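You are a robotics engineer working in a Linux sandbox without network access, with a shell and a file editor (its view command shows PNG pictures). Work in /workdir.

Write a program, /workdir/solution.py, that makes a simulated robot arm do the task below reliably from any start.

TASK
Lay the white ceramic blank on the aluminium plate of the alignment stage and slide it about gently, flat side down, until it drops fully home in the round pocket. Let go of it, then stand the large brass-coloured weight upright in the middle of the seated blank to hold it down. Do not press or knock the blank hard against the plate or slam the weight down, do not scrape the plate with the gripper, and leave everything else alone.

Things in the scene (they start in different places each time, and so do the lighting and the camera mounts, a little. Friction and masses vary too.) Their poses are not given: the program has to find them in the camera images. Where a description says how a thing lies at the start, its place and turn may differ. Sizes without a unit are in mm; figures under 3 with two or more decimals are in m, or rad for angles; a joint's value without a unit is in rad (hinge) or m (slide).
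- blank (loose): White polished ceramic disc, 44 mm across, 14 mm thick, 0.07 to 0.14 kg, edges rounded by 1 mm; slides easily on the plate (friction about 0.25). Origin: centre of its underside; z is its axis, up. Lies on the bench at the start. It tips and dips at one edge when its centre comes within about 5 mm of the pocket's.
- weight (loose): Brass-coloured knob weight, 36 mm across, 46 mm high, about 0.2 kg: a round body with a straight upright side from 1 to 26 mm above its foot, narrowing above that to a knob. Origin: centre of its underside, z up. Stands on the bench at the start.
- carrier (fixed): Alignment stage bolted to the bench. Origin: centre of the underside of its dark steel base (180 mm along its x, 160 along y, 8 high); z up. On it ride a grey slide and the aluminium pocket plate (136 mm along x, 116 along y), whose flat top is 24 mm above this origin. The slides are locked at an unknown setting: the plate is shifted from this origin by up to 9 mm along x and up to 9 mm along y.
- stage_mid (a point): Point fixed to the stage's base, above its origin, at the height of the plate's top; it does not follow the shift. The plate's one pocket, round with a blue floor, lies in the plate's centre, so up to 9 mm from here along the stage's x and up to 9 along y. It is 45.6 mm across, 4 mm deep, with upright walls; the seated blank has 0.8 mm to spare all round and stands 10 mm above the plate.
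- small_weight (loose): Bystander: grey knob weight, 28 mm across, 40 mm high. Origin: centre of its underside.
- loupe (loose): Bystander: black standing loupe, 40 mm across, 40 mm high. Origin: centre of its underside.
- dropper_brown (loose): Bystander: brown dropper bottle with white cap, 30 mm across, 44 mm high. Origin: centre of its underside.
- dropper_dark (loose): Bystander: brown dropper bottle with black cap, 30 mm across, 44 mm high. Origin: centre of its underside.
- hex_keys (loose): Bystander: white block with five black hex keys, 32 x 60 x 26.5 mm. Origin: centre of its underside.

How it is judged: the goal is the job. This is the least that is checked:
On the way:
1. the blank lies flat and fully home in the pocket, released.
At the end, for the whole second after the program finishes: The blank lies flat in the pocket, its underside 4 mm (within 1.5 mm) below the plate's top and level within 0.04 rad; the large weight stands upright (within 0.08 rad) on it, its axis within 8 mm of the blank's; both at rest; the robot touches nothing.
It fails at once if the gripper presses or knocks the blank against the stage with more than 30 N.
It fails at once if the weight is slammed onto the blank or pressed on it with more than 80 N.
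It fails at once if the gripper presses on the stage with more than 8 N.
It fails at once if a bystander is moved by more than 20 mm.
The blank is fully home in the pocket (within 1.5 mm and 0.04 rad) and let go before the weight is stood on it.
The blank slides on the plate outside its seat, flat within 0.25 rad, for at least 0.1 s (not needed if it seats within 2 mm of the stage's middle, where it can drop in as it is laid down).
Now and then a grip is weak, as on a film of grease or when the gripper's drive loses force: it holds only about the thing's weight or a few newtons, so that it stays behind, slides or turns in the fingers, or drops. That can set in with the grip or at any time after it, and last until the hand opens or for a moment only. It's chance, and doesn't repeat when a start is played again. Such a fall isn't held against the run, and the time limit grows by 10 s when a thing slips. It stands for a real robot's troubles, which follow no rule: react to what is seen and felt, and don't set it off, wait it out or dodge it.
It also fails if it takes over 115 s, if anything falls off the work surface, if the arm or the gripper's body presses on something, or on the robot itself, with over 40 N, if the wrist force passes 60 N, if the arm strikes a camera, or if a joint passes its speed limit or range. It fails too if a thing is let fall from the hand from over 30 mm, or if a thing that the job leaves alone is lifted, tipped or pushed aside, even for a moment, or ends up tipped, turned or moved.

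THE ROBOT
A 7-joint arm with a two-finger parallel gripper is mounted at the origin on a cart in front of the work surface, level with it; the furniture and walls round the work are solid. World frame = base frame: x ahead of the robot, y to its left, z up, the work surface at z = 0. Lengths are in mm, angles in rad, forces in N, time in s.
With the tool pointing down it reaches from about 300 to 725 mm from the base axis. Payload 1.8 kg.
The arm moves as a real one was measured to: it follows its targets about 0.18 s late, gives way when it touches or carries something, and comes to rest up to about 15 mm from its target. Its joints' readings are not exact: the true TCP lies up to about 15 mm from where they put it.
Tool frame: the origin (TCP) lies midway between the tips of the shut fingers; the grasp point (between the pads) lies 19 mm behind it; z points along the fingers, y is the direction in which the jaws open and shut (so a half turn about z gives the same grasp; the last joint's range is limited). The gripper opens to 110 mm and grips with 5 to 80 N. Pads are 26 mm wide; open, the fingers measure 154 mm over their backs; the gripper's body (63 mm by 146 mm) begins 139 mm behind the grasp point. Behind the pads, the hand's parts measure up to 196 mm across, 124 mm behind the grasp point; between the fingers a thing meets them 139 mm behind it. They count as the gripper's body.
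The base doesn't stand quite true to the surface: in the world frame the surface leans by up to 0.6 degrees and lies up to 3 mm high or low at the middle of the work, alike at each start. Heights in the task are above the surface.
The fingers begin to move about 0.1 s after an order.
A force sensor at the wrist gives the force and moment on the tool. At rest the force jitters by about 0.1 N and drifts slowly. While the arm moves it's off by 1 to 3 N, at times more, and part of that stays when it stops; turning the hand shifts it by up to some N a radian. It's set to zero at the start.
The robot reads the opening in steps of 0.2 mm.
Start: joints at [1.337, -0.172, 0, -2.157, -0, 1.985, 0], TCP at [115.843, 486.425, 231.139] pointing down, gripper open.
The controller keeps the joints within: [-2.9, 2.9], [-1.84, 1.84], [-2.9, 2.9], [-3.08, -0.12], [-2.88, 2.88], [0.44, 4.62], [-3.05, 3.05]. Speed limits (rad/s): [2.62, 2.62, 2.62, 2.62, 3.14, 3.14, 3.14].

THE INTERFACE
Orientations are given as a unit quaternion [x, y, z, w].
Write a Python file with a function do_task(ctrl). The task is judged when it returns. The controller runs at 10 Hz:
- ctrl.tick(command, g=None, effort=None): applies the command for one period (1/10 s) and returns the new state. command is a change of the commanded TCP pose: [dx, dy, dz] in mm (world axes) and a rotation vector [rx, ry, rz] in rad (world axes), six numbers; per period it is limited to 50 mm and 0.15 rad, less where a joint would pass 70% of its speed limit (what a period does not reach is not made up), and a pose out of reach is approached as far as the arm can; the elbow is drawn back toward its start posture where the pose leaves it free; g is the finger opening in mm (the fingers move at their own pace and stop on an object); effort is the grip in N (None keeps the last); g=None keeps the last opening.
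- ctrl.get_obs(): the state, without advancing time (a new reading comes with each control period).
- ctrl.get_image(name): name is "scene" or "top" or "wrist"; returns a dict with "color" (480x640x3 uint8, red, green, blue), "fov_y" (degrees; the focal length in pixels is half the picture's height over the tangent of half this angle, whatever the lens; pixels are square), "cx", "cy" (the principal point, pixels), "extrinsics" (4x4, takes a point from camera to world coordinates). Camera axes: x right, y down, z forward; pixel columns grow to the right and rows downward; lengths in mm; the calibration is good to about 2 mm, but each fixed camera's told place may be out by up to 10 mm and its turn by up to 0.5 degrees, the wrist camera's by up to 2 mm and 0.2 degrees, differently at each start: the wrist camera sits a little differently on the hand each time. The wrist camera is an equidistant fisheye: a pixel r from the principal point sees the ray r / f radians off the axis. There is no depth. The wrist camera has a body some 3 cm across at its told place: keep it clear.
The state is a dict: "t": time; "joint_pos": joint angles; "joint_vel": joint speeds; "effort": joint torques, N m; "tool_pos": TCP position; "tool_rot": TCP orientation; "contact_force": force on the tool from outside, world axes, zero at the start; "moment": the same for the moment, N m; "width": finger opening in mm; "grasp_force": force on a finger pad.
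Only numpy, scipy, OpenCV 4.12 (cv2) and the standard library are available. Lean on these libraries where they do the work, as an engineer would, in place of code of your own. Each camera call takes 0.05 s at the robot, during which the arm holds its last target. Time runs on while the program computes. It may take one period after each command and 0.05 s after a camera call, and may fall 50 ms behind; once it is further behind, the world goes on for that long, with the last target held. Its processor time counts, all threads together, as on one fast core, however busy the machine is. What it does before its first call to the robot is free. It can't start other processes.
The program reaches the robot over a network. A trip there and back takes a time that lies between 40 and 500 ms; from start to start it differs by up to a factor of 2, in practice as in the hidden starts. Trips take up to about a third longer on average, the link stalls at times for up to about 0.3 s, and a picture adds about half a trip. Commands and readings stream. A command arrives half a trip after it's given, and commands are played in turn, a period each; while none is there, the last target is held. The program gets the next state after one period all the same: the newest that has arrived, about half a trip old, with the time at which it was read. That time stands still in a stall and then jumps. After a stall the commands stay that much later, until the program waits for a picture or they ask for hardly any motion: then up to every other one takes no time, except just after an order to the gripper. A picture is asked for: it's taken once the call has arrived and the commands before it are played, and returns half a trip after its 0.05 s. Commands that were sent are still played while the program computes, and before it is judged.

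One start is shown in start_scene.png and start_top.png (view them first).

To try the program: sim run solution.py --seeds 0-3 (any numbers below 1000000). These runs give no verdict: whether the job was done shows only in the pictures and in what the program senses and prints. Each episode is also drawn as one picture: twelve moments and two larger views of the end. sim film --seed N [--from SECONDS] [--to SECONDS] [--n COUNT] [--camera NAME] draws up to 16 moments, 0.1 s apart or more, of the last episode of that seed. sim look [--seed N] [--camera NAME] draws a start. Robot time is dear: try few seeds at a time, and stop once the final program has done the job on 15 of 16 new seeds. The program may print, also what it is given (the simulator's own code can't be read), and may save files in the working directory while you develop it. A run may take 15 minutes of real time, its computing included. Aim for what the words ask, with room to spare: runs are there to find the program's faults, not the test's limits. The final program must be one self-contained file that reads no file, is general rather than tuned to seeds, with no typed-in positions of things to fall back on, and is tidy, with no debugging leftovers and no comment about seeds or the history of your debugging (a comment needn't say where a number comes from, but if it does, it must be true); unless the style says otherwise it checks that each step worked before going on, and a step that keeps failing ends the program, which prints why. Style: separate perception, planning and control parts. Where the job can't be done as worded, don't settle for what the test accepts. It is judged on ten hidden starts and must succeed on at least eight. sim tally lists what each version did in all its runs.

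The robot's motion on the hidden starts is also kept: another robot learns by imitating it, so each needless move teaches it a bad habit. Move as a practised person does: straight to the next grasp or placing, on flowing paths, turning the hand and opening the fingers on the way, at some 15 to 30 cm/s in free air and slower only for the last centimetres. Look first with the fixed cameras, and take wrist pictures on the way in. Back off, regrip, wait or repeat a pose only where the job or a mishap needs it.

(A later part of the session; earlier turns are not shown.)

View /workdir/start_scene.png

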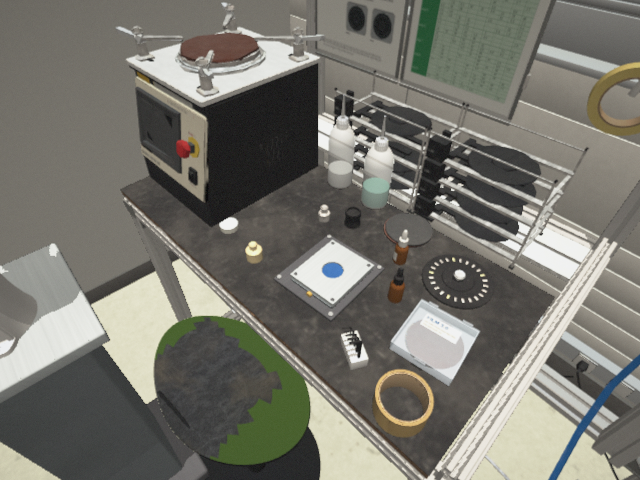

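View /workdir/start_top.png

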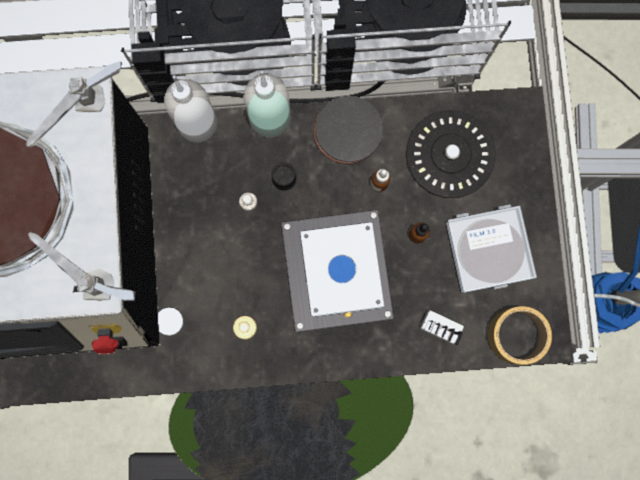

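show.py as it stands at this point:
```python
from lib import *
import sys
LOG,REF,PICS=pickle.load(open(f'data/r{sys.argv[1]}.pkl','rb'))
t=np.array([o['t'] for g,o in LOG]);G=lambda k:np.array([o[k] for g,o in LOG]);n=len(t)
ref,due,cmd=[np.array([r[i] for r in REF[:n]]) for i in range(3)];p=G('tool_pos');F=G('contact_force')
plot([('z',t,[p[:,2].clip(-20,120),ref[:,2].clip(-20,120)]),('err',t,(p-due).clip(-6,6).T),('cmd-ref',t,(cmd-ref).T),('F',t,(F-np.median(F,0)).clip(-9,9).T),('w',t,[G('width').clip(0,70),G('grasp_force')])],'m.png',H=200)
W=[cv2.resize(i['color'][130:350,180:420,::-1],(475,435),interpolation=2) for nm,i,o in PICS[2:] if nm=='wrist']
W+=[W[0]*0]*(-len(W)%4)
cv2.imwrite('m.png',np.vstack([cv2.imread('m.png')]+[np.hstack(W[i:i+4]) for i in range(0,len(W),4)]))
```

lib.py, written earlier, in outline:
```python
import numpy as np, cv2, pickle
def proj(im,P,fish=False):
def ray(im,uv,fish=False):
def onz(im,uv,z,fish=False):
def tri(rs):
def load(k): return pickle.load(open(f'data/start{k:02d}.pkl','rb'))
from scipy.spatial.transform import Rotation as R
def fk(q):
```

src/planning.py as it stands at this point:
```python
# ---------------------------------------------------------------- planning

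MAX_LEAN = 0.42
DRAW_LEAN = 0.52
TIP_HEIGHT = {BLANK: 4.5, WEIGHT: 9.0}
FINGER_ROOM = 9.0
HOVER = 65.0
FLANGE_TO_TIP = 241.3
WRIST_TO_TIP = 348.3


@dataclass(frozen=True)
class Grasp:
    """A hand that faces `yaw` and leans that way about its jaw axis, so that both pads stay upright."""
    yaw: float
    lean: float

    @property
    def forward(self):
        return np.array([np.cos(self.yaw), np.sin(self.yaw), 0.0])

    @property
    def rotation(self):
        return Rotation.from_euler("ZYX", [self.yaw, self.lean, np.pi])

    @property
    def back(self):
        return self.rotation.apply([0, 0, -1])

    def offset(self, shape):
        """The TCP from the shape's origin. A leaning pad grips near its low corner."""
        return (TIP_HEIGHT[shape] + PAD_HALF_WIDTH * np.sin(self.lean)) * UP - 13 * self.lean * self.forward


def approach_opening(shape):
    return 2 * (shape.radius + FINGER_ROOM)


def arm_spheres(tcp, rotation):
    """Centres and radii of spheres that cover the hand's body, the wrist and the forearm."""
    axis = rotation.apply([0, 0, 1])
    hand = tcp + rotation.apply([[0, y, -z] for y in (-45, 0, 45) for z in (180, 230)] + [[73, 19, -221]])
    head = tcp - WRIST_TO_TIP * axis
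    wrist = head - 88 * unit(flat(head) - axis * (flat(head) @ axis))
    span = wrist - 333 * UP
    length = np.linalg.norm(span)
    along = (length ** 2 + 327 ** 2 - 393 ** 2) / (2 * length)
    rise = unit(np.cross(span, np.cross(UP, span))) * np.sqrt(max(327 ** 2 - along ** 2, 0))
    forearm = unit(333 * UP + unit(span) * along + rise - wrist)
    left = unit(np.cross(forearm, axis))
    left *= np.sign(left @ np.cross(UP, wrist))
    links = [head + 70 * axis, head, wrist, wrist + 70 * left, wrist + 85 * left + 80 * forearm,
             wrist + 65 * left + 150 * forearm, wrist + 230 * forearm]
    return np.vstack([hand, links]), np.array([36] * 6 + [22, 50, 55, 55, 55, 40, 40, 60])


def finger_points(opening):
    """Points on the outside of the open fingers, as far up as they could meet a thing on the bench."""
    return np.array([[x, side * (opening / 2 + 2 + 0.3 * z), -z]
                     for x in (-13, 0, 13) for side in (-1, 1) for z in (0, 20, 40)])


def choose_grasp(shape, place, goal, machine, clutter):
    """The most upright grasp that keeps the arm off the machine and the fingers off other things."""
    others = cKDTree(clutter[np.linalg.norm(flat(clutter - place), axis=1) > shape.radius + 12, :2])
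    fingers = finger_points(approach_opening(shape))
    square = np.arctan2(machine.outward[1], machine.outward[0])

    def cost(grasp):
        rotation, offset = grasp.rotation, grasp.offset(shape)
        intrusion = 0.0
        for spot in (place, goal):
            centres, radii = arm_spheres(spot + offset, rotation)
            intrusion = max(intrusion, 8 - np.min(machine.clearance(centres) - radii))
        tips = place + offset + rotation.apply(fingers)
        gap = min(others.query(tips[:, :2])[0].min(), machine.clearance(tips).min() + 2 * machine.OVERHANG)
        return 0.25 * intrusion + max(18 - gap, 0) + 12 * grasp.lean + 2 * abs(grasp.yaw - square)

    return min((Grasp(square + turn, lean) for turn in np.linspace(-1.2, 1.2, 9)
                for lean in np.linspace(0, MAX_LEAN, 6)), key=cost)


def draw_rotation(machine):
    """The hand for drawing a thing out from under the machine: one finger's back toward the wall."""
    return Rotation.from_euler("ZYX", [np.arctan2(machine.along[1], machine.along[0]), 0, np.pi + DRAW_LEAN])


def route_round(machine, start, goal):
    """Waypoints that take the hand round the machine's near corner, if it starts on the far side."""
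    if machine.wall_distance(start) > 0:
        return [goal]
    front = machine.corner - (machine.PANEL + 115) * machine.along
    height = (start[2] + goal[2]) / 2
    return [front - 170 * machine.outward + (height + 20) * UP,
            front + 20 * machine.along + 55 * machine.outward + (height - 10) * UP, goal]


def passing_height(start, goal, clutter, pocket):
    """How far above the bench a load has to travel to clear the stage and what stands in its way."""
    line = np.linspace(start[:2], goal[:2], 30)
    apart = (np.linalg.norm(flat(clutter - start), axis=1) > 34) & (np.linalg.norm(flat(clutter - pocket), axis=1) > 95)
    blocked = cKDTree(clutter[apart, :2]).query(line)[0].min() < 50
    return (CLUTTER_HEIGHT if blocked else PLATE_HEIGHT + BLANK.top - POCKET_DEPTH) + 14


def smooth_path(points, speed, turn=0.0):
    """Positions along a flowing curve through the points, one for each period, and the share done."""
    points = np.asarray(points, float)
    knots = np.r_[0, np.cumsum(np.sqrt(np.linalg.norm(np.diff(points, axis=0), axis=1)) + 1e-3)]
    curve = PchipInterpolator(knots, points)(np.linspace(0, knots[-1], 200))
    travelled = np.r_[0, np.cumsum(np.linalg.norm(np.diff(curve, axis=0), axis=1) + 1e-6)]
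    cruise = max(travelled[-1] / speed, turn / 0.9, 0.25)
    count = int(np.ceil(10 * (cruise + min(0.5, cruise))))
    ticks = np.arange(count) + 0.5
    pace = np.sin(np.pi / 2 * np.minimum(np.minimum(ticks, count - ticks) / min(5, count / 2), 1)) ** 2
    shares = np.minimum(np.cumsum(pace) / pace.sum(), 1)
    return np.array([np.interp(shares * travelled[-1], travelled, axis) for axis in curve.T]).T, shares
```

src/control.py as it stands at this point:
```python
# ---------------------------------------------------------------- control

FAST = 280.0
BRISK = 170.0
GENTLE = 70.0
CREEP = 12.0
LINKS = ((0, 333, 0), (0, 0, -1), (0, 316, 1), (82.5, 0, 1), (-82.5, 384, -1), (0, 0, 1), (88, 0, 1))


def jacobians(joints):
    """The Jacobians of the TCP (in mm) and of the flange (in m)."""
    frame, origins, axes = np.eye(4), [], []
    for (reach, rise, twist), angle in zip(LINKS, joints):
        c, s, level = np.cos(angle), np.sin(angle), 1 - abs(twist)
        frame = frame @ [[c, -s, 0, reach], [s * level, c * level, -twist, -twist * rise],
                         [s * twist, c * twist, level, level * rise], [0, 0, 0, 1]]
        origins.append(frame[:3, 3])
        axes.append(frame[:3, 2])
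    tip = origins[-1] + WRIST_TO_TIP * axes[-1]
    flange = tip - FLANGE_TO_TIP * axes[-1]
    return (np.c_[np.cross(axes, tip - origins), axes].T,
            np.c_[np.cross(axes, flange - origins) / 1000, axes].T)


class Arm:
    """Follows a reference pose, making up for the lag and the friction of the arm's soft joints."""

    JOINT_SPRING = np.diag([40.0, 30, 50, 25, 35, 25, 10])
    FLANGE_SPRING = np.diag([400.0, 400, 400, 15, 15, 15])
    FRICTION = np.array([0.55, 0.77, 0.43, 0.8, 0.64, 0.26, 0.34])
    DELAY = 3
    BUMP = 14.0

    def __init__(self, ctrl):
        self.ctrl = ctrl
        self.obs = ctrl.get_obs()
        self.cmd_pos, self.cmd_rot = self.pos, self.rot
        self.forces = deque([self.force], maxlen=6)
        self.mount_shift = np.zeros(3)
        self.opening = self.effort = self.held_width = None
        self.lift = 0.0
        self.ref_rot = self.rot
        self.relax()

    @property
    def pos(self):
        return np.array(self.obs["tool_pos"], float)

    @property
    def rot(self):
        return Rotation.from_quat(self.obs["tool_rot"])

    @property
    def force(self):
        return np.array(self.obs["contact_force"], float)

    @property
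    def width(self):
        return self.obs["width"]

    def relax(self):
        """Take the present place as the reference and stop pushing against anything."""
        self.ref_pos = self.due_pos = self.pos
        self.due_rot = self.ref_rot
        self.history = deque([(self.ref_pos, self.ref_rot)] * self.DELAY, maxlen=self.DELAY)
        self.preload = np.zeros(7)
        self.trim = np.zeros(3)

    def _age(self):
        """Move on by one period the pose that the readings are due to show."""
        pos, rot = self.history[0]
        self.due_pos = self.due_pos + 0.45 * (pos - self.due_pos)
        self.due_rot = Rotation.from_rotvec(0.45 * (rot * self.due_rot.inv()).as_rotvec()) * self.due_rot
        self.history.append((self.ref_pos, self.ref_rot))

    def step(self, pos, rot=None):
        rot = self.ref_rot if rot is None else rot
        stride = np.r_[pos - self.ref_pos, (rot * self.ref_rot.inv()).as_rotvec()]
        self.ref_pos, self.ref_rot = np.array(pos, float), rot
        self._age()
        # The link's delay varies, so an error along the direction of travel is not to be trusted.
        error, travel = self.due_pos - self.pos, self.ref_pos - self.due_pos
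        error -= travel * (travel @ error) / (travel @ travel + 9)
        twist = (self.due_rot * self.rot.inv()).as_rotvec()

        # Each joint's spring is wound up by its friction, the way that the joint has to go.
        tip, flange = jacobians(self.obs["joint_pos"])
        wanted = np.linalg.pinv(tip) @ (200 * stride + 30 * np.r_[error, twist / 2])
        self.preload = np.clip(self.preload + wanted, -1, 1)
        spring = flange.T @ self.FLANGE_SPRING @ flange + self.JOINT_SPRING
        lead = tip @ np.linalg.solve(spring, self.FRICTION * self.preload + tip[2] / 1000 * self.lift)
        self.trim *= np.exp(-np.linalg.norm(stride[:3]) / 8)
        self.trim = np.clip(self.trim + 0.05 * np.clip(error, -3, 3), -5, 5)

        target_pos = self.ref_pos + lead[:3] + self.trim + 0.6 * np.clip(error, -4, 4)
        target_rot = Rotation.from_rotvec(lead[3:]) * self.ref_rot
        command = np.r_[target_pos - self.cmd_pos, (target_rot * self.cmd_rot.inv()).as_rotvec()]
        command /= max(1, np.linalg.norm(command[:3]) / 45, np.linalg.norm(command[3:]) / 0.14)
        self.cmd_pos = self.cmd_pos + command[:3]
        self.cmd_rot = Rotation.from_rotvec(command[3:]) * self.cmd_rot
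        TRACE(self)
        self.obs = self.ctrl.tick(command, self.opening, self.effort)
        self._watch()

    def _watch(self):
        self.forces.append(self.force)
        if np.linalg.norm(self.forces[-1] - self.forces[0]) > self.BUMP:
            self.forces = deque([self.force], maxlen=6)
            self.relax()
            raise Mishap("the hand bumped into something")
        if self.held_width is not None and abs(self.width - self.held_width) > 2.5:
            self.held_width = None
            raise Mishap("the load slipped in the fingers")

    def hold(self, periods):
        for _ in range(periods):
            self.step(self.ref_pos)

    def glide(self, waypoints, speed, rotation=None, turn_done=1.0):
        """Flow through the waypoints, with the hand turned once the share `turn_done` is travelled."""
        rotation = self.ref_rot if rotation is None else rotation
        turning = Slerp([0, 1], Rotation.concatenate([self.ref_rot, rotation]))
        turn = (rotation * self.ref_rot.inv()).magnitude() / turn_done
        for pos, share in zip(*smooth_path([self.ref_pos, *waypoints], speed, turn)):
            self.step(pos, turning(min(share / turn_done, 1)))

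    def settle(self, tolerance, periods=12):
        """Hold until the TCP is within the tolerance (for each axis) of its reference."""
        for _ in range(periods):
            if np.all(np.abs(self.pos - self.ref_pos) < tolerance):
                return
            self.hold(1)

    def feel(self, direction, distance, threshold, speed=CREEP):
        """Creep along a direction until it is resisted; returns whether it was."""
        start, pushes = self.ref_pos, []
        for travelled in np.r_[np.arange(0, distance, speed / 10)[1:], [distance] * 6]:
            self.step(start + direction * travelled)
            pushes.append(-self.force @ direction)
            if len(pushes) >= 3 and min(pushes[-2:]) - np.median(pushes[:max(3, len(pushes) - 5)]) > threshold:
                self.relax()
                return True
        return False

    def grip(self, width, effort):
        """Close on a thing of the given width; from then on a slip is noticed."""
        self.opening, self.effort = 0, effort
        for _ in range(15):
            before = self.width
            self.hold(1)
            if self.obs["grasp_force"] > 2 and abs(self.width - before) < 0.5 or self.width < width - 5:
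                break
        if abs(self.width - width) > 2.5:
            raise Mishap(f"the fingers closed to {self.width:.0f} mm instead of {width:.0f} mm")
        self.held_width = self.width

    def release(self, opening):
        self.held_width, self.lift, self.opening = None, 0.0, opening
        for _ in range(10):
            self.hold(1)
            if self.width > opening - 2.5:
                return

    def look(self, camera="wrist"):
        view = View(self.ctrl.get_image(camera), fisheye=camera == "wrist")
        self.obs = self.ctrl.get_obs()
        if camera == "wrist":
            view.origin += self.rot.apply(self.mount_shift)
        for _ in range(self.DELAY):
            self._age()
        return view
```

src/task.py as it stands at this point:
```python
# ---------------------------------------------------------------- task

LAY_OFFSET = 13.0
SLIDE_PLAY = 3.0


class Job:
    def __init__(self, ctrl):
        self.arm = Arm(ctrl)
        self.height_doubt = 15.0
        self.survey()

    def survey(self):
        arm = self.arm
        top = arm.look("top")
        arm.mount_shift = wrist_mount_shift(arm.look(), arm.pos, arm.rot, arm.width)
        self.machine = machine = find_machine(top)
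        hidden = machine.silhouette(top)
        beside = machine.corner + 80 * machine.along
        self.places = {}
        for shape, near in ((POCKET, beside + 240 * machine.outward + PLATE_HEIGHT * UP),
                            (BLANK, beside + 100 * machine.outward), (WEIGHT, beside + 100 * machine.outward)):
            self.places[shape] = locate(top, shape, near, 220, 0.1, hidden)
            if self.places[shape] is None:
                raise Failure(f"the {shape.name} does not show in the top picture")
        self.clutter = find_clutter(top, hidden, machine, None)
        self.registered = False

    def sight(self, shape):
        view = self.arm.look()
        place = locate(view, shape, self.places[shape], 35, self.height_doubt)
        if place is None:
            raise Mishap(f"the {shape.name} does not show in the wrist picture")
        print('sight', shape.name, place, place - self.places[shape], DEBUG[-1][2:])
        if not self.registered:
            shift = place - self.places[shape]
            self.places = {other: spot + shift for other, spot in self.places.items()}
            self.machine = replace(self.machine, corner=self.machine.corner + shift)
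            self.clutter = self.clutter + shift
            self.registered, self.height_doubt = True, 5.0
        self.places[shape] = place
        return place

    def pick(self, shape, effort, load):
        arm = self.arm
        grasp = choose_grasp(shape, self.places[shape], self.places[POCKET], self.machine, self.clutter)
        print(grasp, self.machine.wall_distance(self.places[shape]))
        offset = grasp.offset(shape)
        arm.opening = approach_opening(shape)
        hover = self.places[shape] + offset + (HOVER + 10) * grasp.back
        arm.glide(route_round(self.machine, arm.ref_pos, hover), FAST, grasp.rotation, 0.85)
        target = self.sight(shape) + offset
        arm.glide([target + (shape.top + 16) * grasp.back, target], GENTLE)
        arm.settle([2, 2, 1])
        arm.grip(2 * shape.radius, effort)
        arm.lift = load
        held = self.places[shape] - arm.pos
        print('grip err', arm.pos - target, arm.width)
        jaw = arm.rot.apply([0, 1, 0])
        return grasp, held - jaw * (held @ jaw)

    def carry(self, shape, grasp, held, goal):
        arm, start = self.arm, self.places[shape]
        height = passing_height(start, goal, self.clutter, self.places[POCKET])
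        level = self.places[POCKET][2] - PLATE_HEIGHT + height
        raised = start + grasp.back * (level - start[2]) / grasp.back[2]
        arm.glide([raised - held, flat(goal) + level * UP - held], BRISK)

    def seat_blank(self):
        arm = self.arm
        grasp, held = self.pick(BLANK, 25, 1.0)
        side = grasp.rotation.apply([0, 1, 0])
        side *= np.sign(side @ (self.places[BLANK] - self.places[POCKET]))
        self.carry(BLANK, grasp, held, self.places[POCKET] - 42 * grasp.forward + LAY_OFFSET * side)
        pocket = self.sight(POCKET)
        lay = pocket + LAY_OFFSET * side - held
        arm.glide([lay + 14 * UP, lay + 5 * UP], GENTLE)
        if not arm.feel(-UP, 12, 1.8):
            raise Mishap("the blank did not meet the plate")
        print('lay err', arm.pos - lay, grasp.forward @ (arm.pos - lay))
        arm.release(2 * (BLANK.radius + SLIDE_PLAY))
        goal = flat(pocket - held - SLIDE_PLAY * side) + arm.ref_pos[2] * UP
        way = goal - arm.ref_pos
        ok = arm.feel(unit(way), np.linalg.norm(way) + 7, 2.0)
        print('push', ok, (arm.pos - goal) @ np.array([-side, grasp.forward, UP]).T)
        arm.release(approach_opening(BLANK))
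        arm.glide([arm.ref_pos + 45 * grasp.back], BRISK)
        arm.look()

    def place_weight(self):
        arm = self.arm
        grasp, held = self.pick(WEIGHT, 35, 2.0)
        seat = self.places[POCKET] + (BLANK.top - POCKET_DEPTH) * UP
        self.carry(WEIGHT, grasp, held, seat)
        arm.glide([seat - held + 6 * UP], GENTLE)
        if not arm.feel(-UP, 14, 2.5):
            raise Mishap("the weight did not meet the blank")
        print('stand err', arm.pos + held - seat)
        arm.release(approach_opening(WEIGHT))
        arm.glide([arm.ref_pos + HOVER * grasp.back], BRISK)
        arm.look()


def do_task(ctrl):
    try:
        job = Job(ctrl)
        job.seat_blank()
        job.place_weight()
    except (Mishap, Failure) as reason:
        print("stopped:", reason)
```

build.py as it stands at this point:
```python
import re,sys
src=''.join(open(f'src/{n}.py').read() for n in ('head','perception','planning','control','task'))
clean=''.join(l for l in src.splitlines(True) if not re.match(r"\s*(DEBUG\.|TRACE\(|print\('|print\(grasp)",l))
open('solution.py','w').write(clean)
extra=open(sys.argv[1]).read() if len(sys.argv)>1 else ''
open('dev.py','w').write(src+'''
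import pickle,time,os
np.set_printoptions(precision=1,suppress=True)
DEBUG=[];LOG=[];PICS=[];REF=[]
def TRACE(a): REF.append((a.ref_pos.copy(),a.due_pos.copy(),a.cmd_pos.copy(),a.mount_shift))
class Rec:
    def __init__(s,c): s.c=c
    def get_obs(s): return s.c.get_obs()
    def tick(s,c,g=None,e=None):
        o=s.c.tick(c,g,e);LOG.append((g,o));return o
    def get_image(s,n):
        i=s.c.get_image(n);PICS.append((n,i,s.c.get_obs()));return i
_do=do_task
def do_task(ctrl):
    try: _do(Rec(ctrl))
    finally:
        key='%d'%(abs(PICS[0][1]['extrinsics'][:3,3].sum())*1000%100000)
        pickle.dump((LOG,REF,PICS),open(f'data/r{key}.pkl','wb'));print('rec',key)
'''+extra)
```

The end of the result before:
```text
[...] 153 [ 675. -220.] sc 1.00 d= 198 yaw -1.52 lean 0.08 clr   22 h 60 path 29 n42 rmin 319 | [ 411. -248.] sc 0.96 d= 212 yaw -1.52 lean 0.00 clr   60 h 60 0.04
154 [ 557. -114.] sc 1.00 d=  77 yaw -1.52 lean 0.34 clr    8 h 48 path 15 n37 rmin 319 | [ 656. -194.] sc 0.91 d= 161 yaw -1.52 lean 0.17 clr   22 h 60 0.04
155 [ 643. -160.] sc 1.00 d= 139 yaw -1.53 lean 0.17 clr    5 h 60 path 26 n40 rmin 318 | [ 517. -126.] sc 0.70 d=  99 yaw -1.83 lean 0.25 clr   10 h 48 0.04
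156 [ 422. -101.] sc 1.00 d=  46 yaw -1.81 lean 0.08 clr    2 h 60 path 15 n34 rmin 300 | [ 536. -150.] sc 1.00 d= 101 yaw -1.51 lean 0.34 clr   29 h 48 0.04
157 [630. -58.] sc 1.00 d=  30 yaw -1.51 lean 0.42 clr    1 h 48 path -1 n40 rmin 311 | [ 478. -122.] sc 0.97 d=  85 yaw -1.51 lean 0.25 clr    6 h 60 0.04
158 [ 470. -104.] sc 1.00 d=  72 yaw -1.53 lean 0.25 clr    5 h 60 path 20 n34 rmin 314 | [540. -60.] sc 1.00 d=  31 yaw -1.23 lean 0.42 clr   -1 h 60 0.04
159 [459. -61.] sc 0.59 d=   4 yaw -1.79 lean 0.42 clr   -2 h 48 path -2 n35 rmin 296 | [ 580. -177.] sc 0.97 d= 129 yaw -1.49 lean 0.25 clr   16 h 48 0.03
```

```bash
cd /workdir; sed -i 's/machine.clearance(tips).min() + 2 \* machine.OVERHANG)/machine.clearance(tips).min() + machine.OVERHANG + 15)/; s/return 0.25 \* intrusion/return 0.4 * intrusion/' src/planning.py; python3 build.py; sim run dev.py --seeds 0,2
```

```text
seed 0: ran (10.88 s, 0.17 s of it while the program computed)
  peaks (forces smoothed over 0.04 s; joint_speed as a share of its limit): {'wrist_N': 1.7, 'joint_speed': 0.3}
  printed:
    Grasp(yaw=np.float64(-1.5003260797528617), lean=np.float64(0.252)) 71.12764486595486
    sight blank [ 432.8 -125.4    0.2] [-11.1  -7.1   0.2] (1.0, np.float64(0.890625))
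    stopped: the fingers closed to 39 mm instead of 44 mm
    rec 10895
seed 2: ran (9.32 s, 0.18 s of it while the program computed)
  peaks (forces smoothed over 0.04 s; joint_speed as a share of its limit): {'wrist_N': 1.93, 'joint_speed': 0.31}
  printed:
    Grasp(yaw=np.float64(-1.4945410944468123), lean=np.float64(0.08399999999999999)) 189.94533890637788
    sight blank [ 509.6 -238.    -3. ] [-13.1  -8.2  -3. ] (1.0, np.float64(0.75))
    stopped: the fingers closed to 40 mm instead of 44 mm
    rec 2262
seed 0 drawn, picture: /workdir/pics/film_17_0.png
seed 2 drawn, picture: /workdir/pics/film_17_2.png
2 run
```

```bash
cd /workdir; python3 show.py 10895; python3 -c "
from lib import *
for k in (10895,2262):
  LOG,REF,PICS=pickle.load(open(f'data/r{k}.pkl','rb'))
  for (g,o),r in list(zip(LOG,REF))[-24:]: print(g,'%.2f'%o['t'],r[0],o['tool_pos']-r[0],round(o['width'],1),round(o['grasp_force'],1),o['contact_force'])
"
```

View /workdir/m.png

View /workdir/pics/film_17_0.png

```text
62.0 6.92 [ 432.67 -125.34   17.74] [ 2.98 -5.59 37.17] 62.0 0.0 [ -1.49 -10.62  -0.71]
62.0 7.01 [ 432.61 -123.73   12.55] [ 1.01 -6.12 35.93] 62.0 0.0 [ -0.76 -10.98  -1.1 ]
62.0 7.17 [ 432.59 -122.64    9.3 ] [-0.64 -5.72 28.5 ] 62.0 0.0 [-0.46 -9.87 -0.22]
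62.0 7.26 [ 432.59 -122.17    7.97] [-0.76 -5.4  23.67] 62.0 0.0 [ -0.77 -10.33  -1.67]
62.0 7.35 [ 432.59 -122.11    7.81] [-0.53 -4.43 17.58] 62.0 0.0 [  0.07 -10.78  -0.77]
62.0 7.43 [ 432.59 -122.11    7.81] [-0.13 -3.25 12.02] 62.0 0.0 [ -0.65 -10.34  -1.44]
62.0 7.53 [ 432.59 -122.11    7.81] [ 0.28 -1.88  5.92] 62.0 0.0 [ -0.32 -10.16  -1.75]
62.0 7.61 [ 432.59 -122.11    7.81] [ 0.6  -0.98  2.23] 62.0 0.0 [ -0.49 -10.6   -2.12]
62.0 7.74 [ 432.59 -122.11    7.81] [ 1.03  0.01 -1.63] 62.0 0.0 [ -0.56 -10.28  -1.77]
62.0 7.87 [ 432.59 -122.11    7.81] [ 1.43  0.48 -2.45] 62.0 0.0 [ -0.34 -10.6   -1.36]
62.0 7.95 [ 432.59 -122.11    7.81] [ 1.74  0.61 -2.45] 62.0 0.0 [ -0.41 -10.52  -1.35]
62.0 8.06 [ 432.59 -122.11    7.81] [ 1.98  0.77 -2.52] 62.0 0.0 [ -0.27 -10.59  -1.53]
62.0 8.16 [ 432.59 -122.11    7.81] [ 2.01  0.91 -2.58] 62.0 0.0 [ -0.46 -10.63  -1.4 ]
62.0 8.25 [ 432.59 -122.11    7.81] [ 1.97  0.93 -2.62] 62.0 0.0 [ -0.4  -10.84  -1.12]
62.0 8.36 [ 432.59 -122.11    7.81] [ 1.94  0.63 -2.59] 62.0 0.0 [ -0.59 -11.2   -1.22]
62.0 8.46 [ 432.59 -122.11    7.81] [ 1.83  0.31 -2.6 ] 62.0 0.0 [ -0.6  -10.62  -1.23]
62.0 8.56 [ 432.59 -122.11    7.81] [ 1.78  0.05 -2.58] 62.0 0.0 [ -0.4  -10.66  -1.28]
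0 8.64 [ 432.59 -122.11    7.81] [ 1.91 -0.15 -2.32] 62.0 0.0 [ -0.75 -11.13  -1.61]
0 8.74 [ 432.59 -122.11    7.81] [ 2.31 -0.29 -1.63] 62.0 0.0 [ -0.33 -10.77  -1.42]
0 8.86 [ 432.59 -122.11    7.81] [ 2.75 -0.43 -0.71] 62.0 0.0 [ -0.65 -10.71  -1.87]
0 8.97 [ 432.59 -122.11    7.81] [ 2.82 -0.2  -0.21] 62.0 0.0 [ -0.86 -11.05  -1.18]
0 9.05 [ 432.59 -122.11    7.81] [ 2.83 -0.01  0.04] 47.8 0.0 [ -0.88 -11.1   -1.59]
0 9.12 [ 432.59 -122.11    7.81] [2.7  0.21 0.05] 39.3 25.0 [ -0.64 -11.36  -1.47]
0 9.26 [ 432.59 -122.11    7.81] [2.52 0.41 0.02] 39.3 25.0 [ -0.57 -11.05  -1.41]
62.0 5.52 [ 523.03 -235.05   80.12] [-0.18 -5.27 -4.96] 62.0 0.0 [-2.94  0.54  0.18]
62.0 5.62 [ 522.54 -235.26   78.85] [ 0.8  -5.52 -2.82] 62.0 0.0 [-2.73  0.61  0.33]
62.0 5.72 [ 521.33 -235.74   75.77] [ 2.56 -4.69  0.83] 62.0 0.0 [-2.62 -0.04  0.3 ]
62.0 5.82 [ 519.43 -236.46   70.87] [ 5.83 -1.7   6.14] 62.0 0.0 [-2.2   0.55  0.03]
62.0 5.88 [ 517.16 -237.25   64.8 ] [ 8.76  0.68 12.  ] 62.0 0.0 [-2.17  0.16 -0.06]
62.0 5.99 [ 514.97 -237.97   58.53] [11.03  2.95 17.57] 62.0 0.0 [-2.31  0.92  0.3 ]
62.0 6.12 [ 513.   -238.56   52.17] [ 9.7   4.03 21.19] 62.0 0.0 [-2.47  0.73  0.23]
62.0 6.22 [ 511.35 -239.01   45.71] [ 7.48  3.9  23.73] 62.0 0.0 [-2.18  0.6   0.34]
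62.0 6.28 [ 510.18 -239.31   39.13] [ 6.23  3.04 26.95] 62.0 0.0 [-2.6   0.35  0.06]
62.0 6.40 [ 509.69 -239.42   32.47] [ 2.94  0.56 26.64] 62.0 0.0 [-3.21  0.27  0.01]
62.0 6.52 [ 509.62 -239.31   25.79] [ 0.48 -1.74 25.54] 62.0 0.0 [-2.58 -0.06  0.22]
62.0 6.58 [ 509.56 -238.98   19.11] [-0.17 -2.82 28.09] 62.0 0.0 [-2.14  0.26 -0.79]
62.0 6.72 [ 509.52 -238.4    12.62] [-0.39 -3.62 24.52] 62.0 0.0 [-1.56  1.03 -0.96]
62.0 6.78 [ 509.5  -237.72    7.35] [-0.13 -3.83 25.62] 62.0 0.0 [-2.14  1.14 -0.31]
62.0 6.92 [ 509.5  -237.19    4.05] [ 0.81 -2.36 19.55] 62.0 0.0 [-2.51  0.41  1.01]
62.0 7.02 [ 509.5  -236.94    2.7 ] [ 1.28 -1.16 14.6 ] 62.0 0.0 [-1.98  0.65  0.28]
62.0 7.11 [ 509.5  -236.91    2.54] [ 1.3  -0.27  9.32] 62.0 0.0 [-1.99  0.92  0.62]
62.0 7.17 [ 509.5  -236.91    2.54] [1.13 0.17 6.2 ] 62.0 0.0 [-2.01  0.82  0.1 ]
62.0 7.30 [ 509.5  -236.91    2.54] [0.47 0.42 0.97] 62.0 0.0 [-2.27  0.65  0.14]
0 7.41 [ 509.5  -236.91    2.54] [ 0.1   0.15 -0.78] 62.0 0.0 [-2.66  0.81 -0.05]
0 7.50 [ 509.5  -236.91    2.54] [-0.01 -0.3  -1.  ] 62.0 0.0 [-2.54  0.7   0.12]
0 7.62 [ 509.5  -236.91    2.54] [ 0.21 -0.42 -1.05] 62.0 0.0 [-2.53  0.38  0.18]
0 7.71 [ 509.5  -236.91    2.54] [ 0.44 -0.11 -1.11] 39.9 29.4 [-3.12  0.59  0.21]
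0 7.81 [ 509.5  -236.91    2.54] [ 0.54  0.03 -1.19] 39.9 25.0 [-3.28  0.22  2.  ]
```

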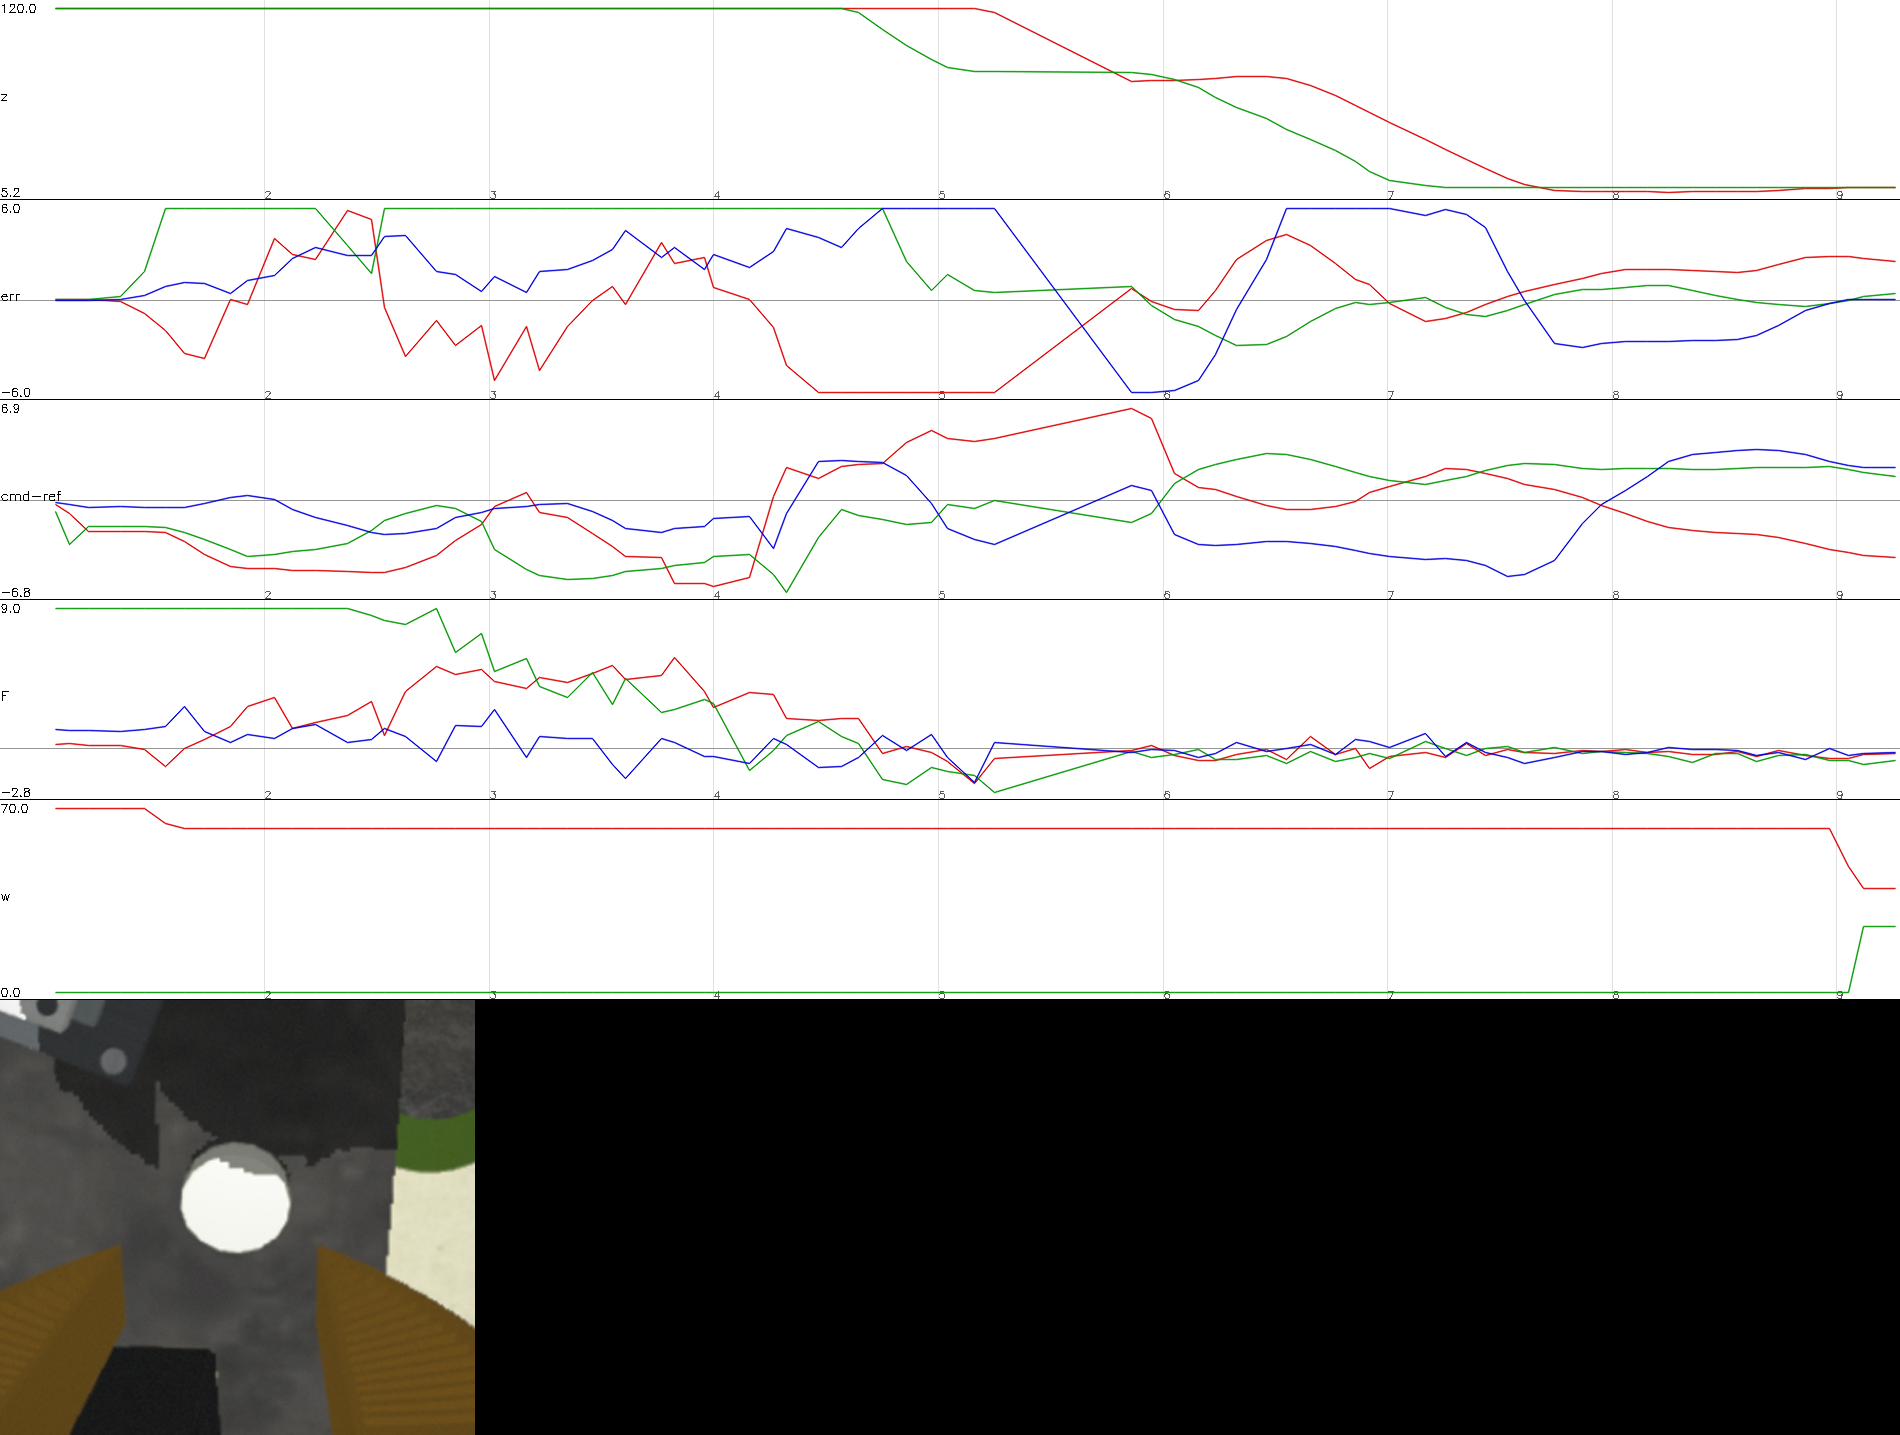

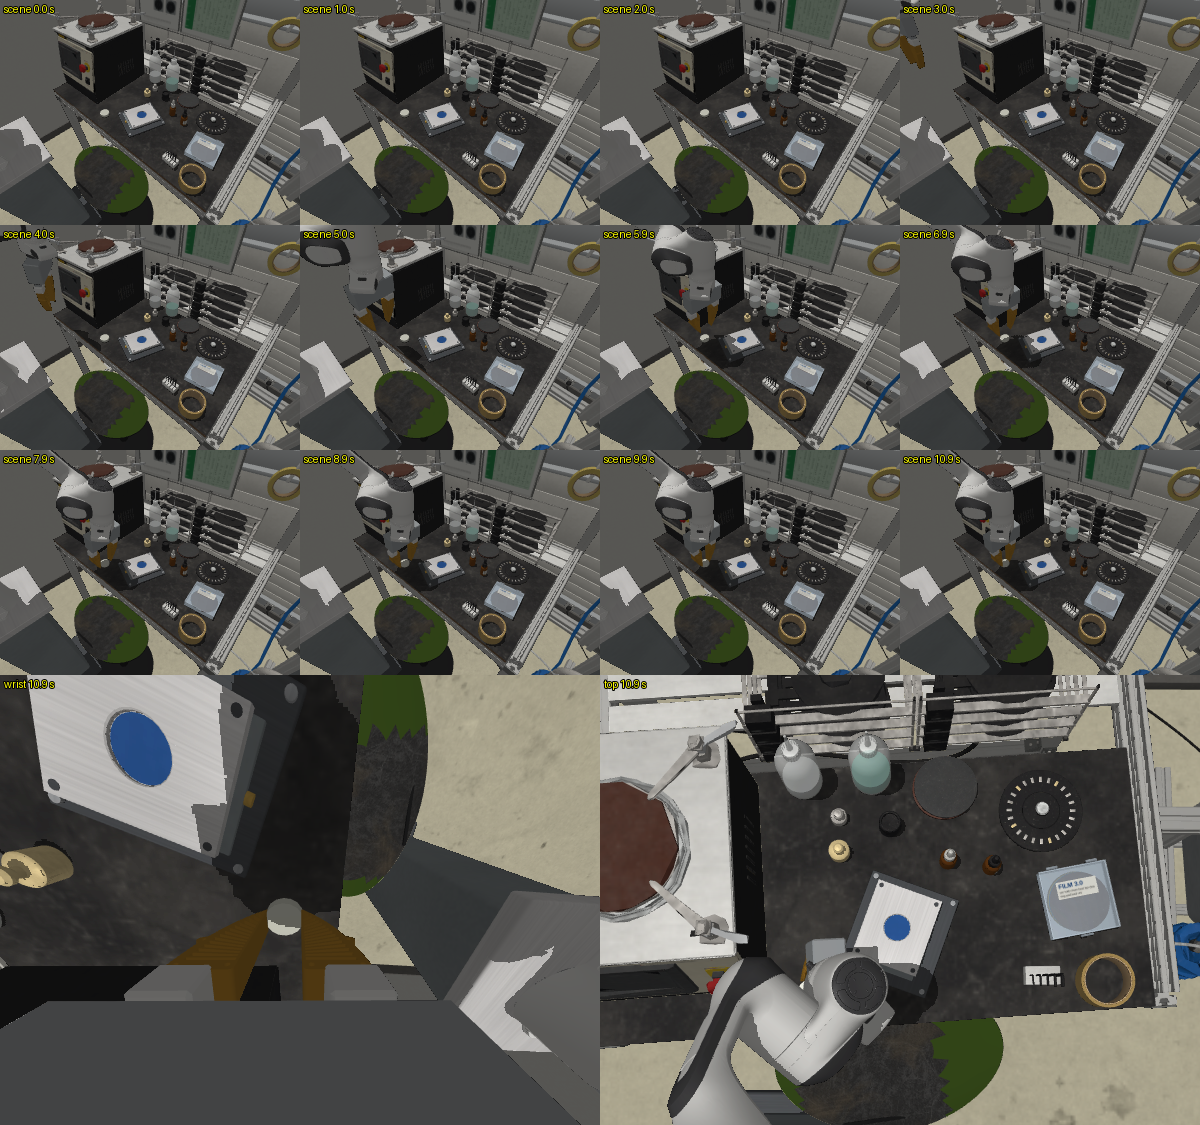

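```bash
cd /workdir; python3 - <<'E'
s=open('src/control.py').read()
a=s.index("    def relax");b=s.index("        # Each joint's")
s=s[:a]+'''    def relax(self):
        """Take the present place as the reference and stop pushing against anything."""
        self.ref_pos = self.pos
        self.trail = deque([(self.ref_pos, self.ref_rot)] * 9, maxlen=9)
        self.preload = np.zeros(7)
        self.trim = np.zeros(3)

    def _extend_trail(self):
        """The trail holds the poses that an ideal lagging arm would have taken, newest first."""
        pos, rot = self.trail[0]
        turn = Rotation.from_rotvec(0.45 * (self.ref_rot * rot.inv()).as_rotvec())
        self.trail.appendleft((pos + 0.45 * (self.ref_pos - pos), turn * rot))

    def _tracking_error(self):
        """How far the reading lies from the trail, allowing for the link's delay, which is learnt on the move."""
        places = np.array([pos for pos, _ in self.trail])
        if np.linalg.norm(np.diff(places[1:7], axis=0), axis=1).min() > 4:
            self.delay += 0.3 * (np.linalg.norm(places - self.pos, axis=1).argmin() - self.delay)
        due_pos, due_rot = self.trail[round(self.delay)]
        self.due_pos = due_pos  # DEV
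        error, travel = due_pos - self.pos, self.ref_pos - due_pos
        error -= travel * (travel @ error) / (travel @ travel + 9)
        return error, (due_rot * self.rot.inv()).as_rotvec()

    def step(self, pos, rot=None):
        rot = self.ref_rot if rot is None else rot
        stride = np.r_[pos - self.ref_pos, (rot * self.ref_rot.inv()).as_rotvec()]
        self.ref_pos, self.ref_rot = np.array(pos, float), rot
        self._extend_trail()
        error, twist = self._tracking_error()

'''+s[b:]
s=s.replace("    DELAY = 3\n","    SAG = 0.7\n").replace("        self.lift = 0.0\n","        self.lift = 0.0\n        self.delay = 3.0\n").replace("* self.lift)","* (self.SAG + self.lift))")
s=s.replace("for _ in range(self.DELAY):\n            self._age()","for _ in range(round(self.delay) + 2):\n            self._extend_trail()")
s=s.replace('or self.width < width - 5:','or self.width < width - 12:').replace("if abs(self.width - width) > 2.5:","if not -1.5 < width - self.width < 3 + FINGER_GIVE * effort:")
s=s.replace("CREEP = 12.0\n","CREEP = 12.0\nFINGER_GIVE = 0.2\n").replace("> 2.5:\n            self.held_width = None","> 4.5:\n            self.held_width = None")
open('src/control.py','w').write(s)
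s=open('src/planning.py').read()
s=s.replace("""    count = int(np.ceil(10 * (cruise + min(0.5, cruise))))
""","""    ramp = min(2 + speed / 90, 10 * cruise)
    count = int(np.ceil(10 * cruise + ramp))
""").replace("/ min(5, count / 2), 1)","/ ramp, 1)")
open('src/planning.py','w').write(s)
s=open('src/task.py').read()
s=s.replace("BLANK, 25,","BLANK, 16,").replace("WEIGHT, 35,","WEIGHT, 25,")
open('src/task.py','w').write(s)
s=open('build.py').read()
s=s.replace("""if not re.match(""","""if '# DEV' not in l and not re.match(""")
open('build.py','w').write(s)
E
python3 build.py; sim run dev.py --seeds 0,2
```

```text
seed 0: ran (29.77 s, 0.17 s of it while the program computed)
  peaks (forces smoothed over 0.04 s; joint_speed as a share of its limit): {'wrist_N': 7.0, 'joint_speed': 0.42}
  printed:
    Grasp(yaw=np.float64(-1.5003260797528617), lean=np.float64(0.252)) 71.12764486595486
    sight blank [ 432.8 -125.4    0.3] [-11.1  -7.1   0.3] (1.0, np.float64(0.90625))
    grip err [ 1.9  0.2 -1.1] 39.93
    sight pocket [ 542.7 -272.5   19.2] [-0.8  1.9 -5.1] (1.0, np.float64(1.0))
    lay err [2.5 2.6 5.2] -2.37901854952704
    push False [2.9 0.7 0.4]
    Grasp(yaw=np.float64(-0.6003260797528616), lean=np.float64(0.252)) 135.59134191528676
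    sight weight [ 677.4 -176.7    4.3] [-1.2 -4.1  4. ] (0.9039629697799683, np.float64(0.890625))
    grip err [-2.7 -0.4 -0. ] 32.34
    stand err [-6.9 -0.1  8.4]
    rec 10895
seed 2: ran (27.24 s, 0.17 s of it while the program computed)
  peaks (forces smoothed over 0.04 s; joint_speed as a share of its limit): {'wrist_N': 6.64, 'joint_speed': 0.32}
  printed:
    Grasp(yaw=np.float64(-1.4945410944468123), lean=np.float64(0.08399999999999999)) 189.94533890637788
    sight blank [ 509.5 -239.5    0.6] [-13.2  -9.6   0.5] (1.0, np.float64(0.828125))
    grip err [ 1.1 -0.1 -0.5] 40.095
    sight pocket [ 548.3 -362.7   17.7] [-0.7  0.5 -6.8] (1.0, np.float64(1.0))
    lay err [2.3 3.1 6.4] -2.888581662942228
    push False [ 1.8 -0.1 -0. ]
    Grasp(yaw=np.float64(-1.4945410944468123), lean=np.float64(0.33599999999999997)) 75.87578716309523
    sight weight [ 508.  -127.7    2.5] [-0.4 -2.5  1.9] (0.8204443454742432, np.float64(0.765625))
    grip err [ 1.3 -2.9  5.4] 31.515
    stand err [1.2 1.9 8.4]
    rec 2262
seed 0 drawn, picture: /workdir/pics/film_19_0.png
seed 2 drawn, picture: /workdir/pics/film_19_2.png
2 run
```

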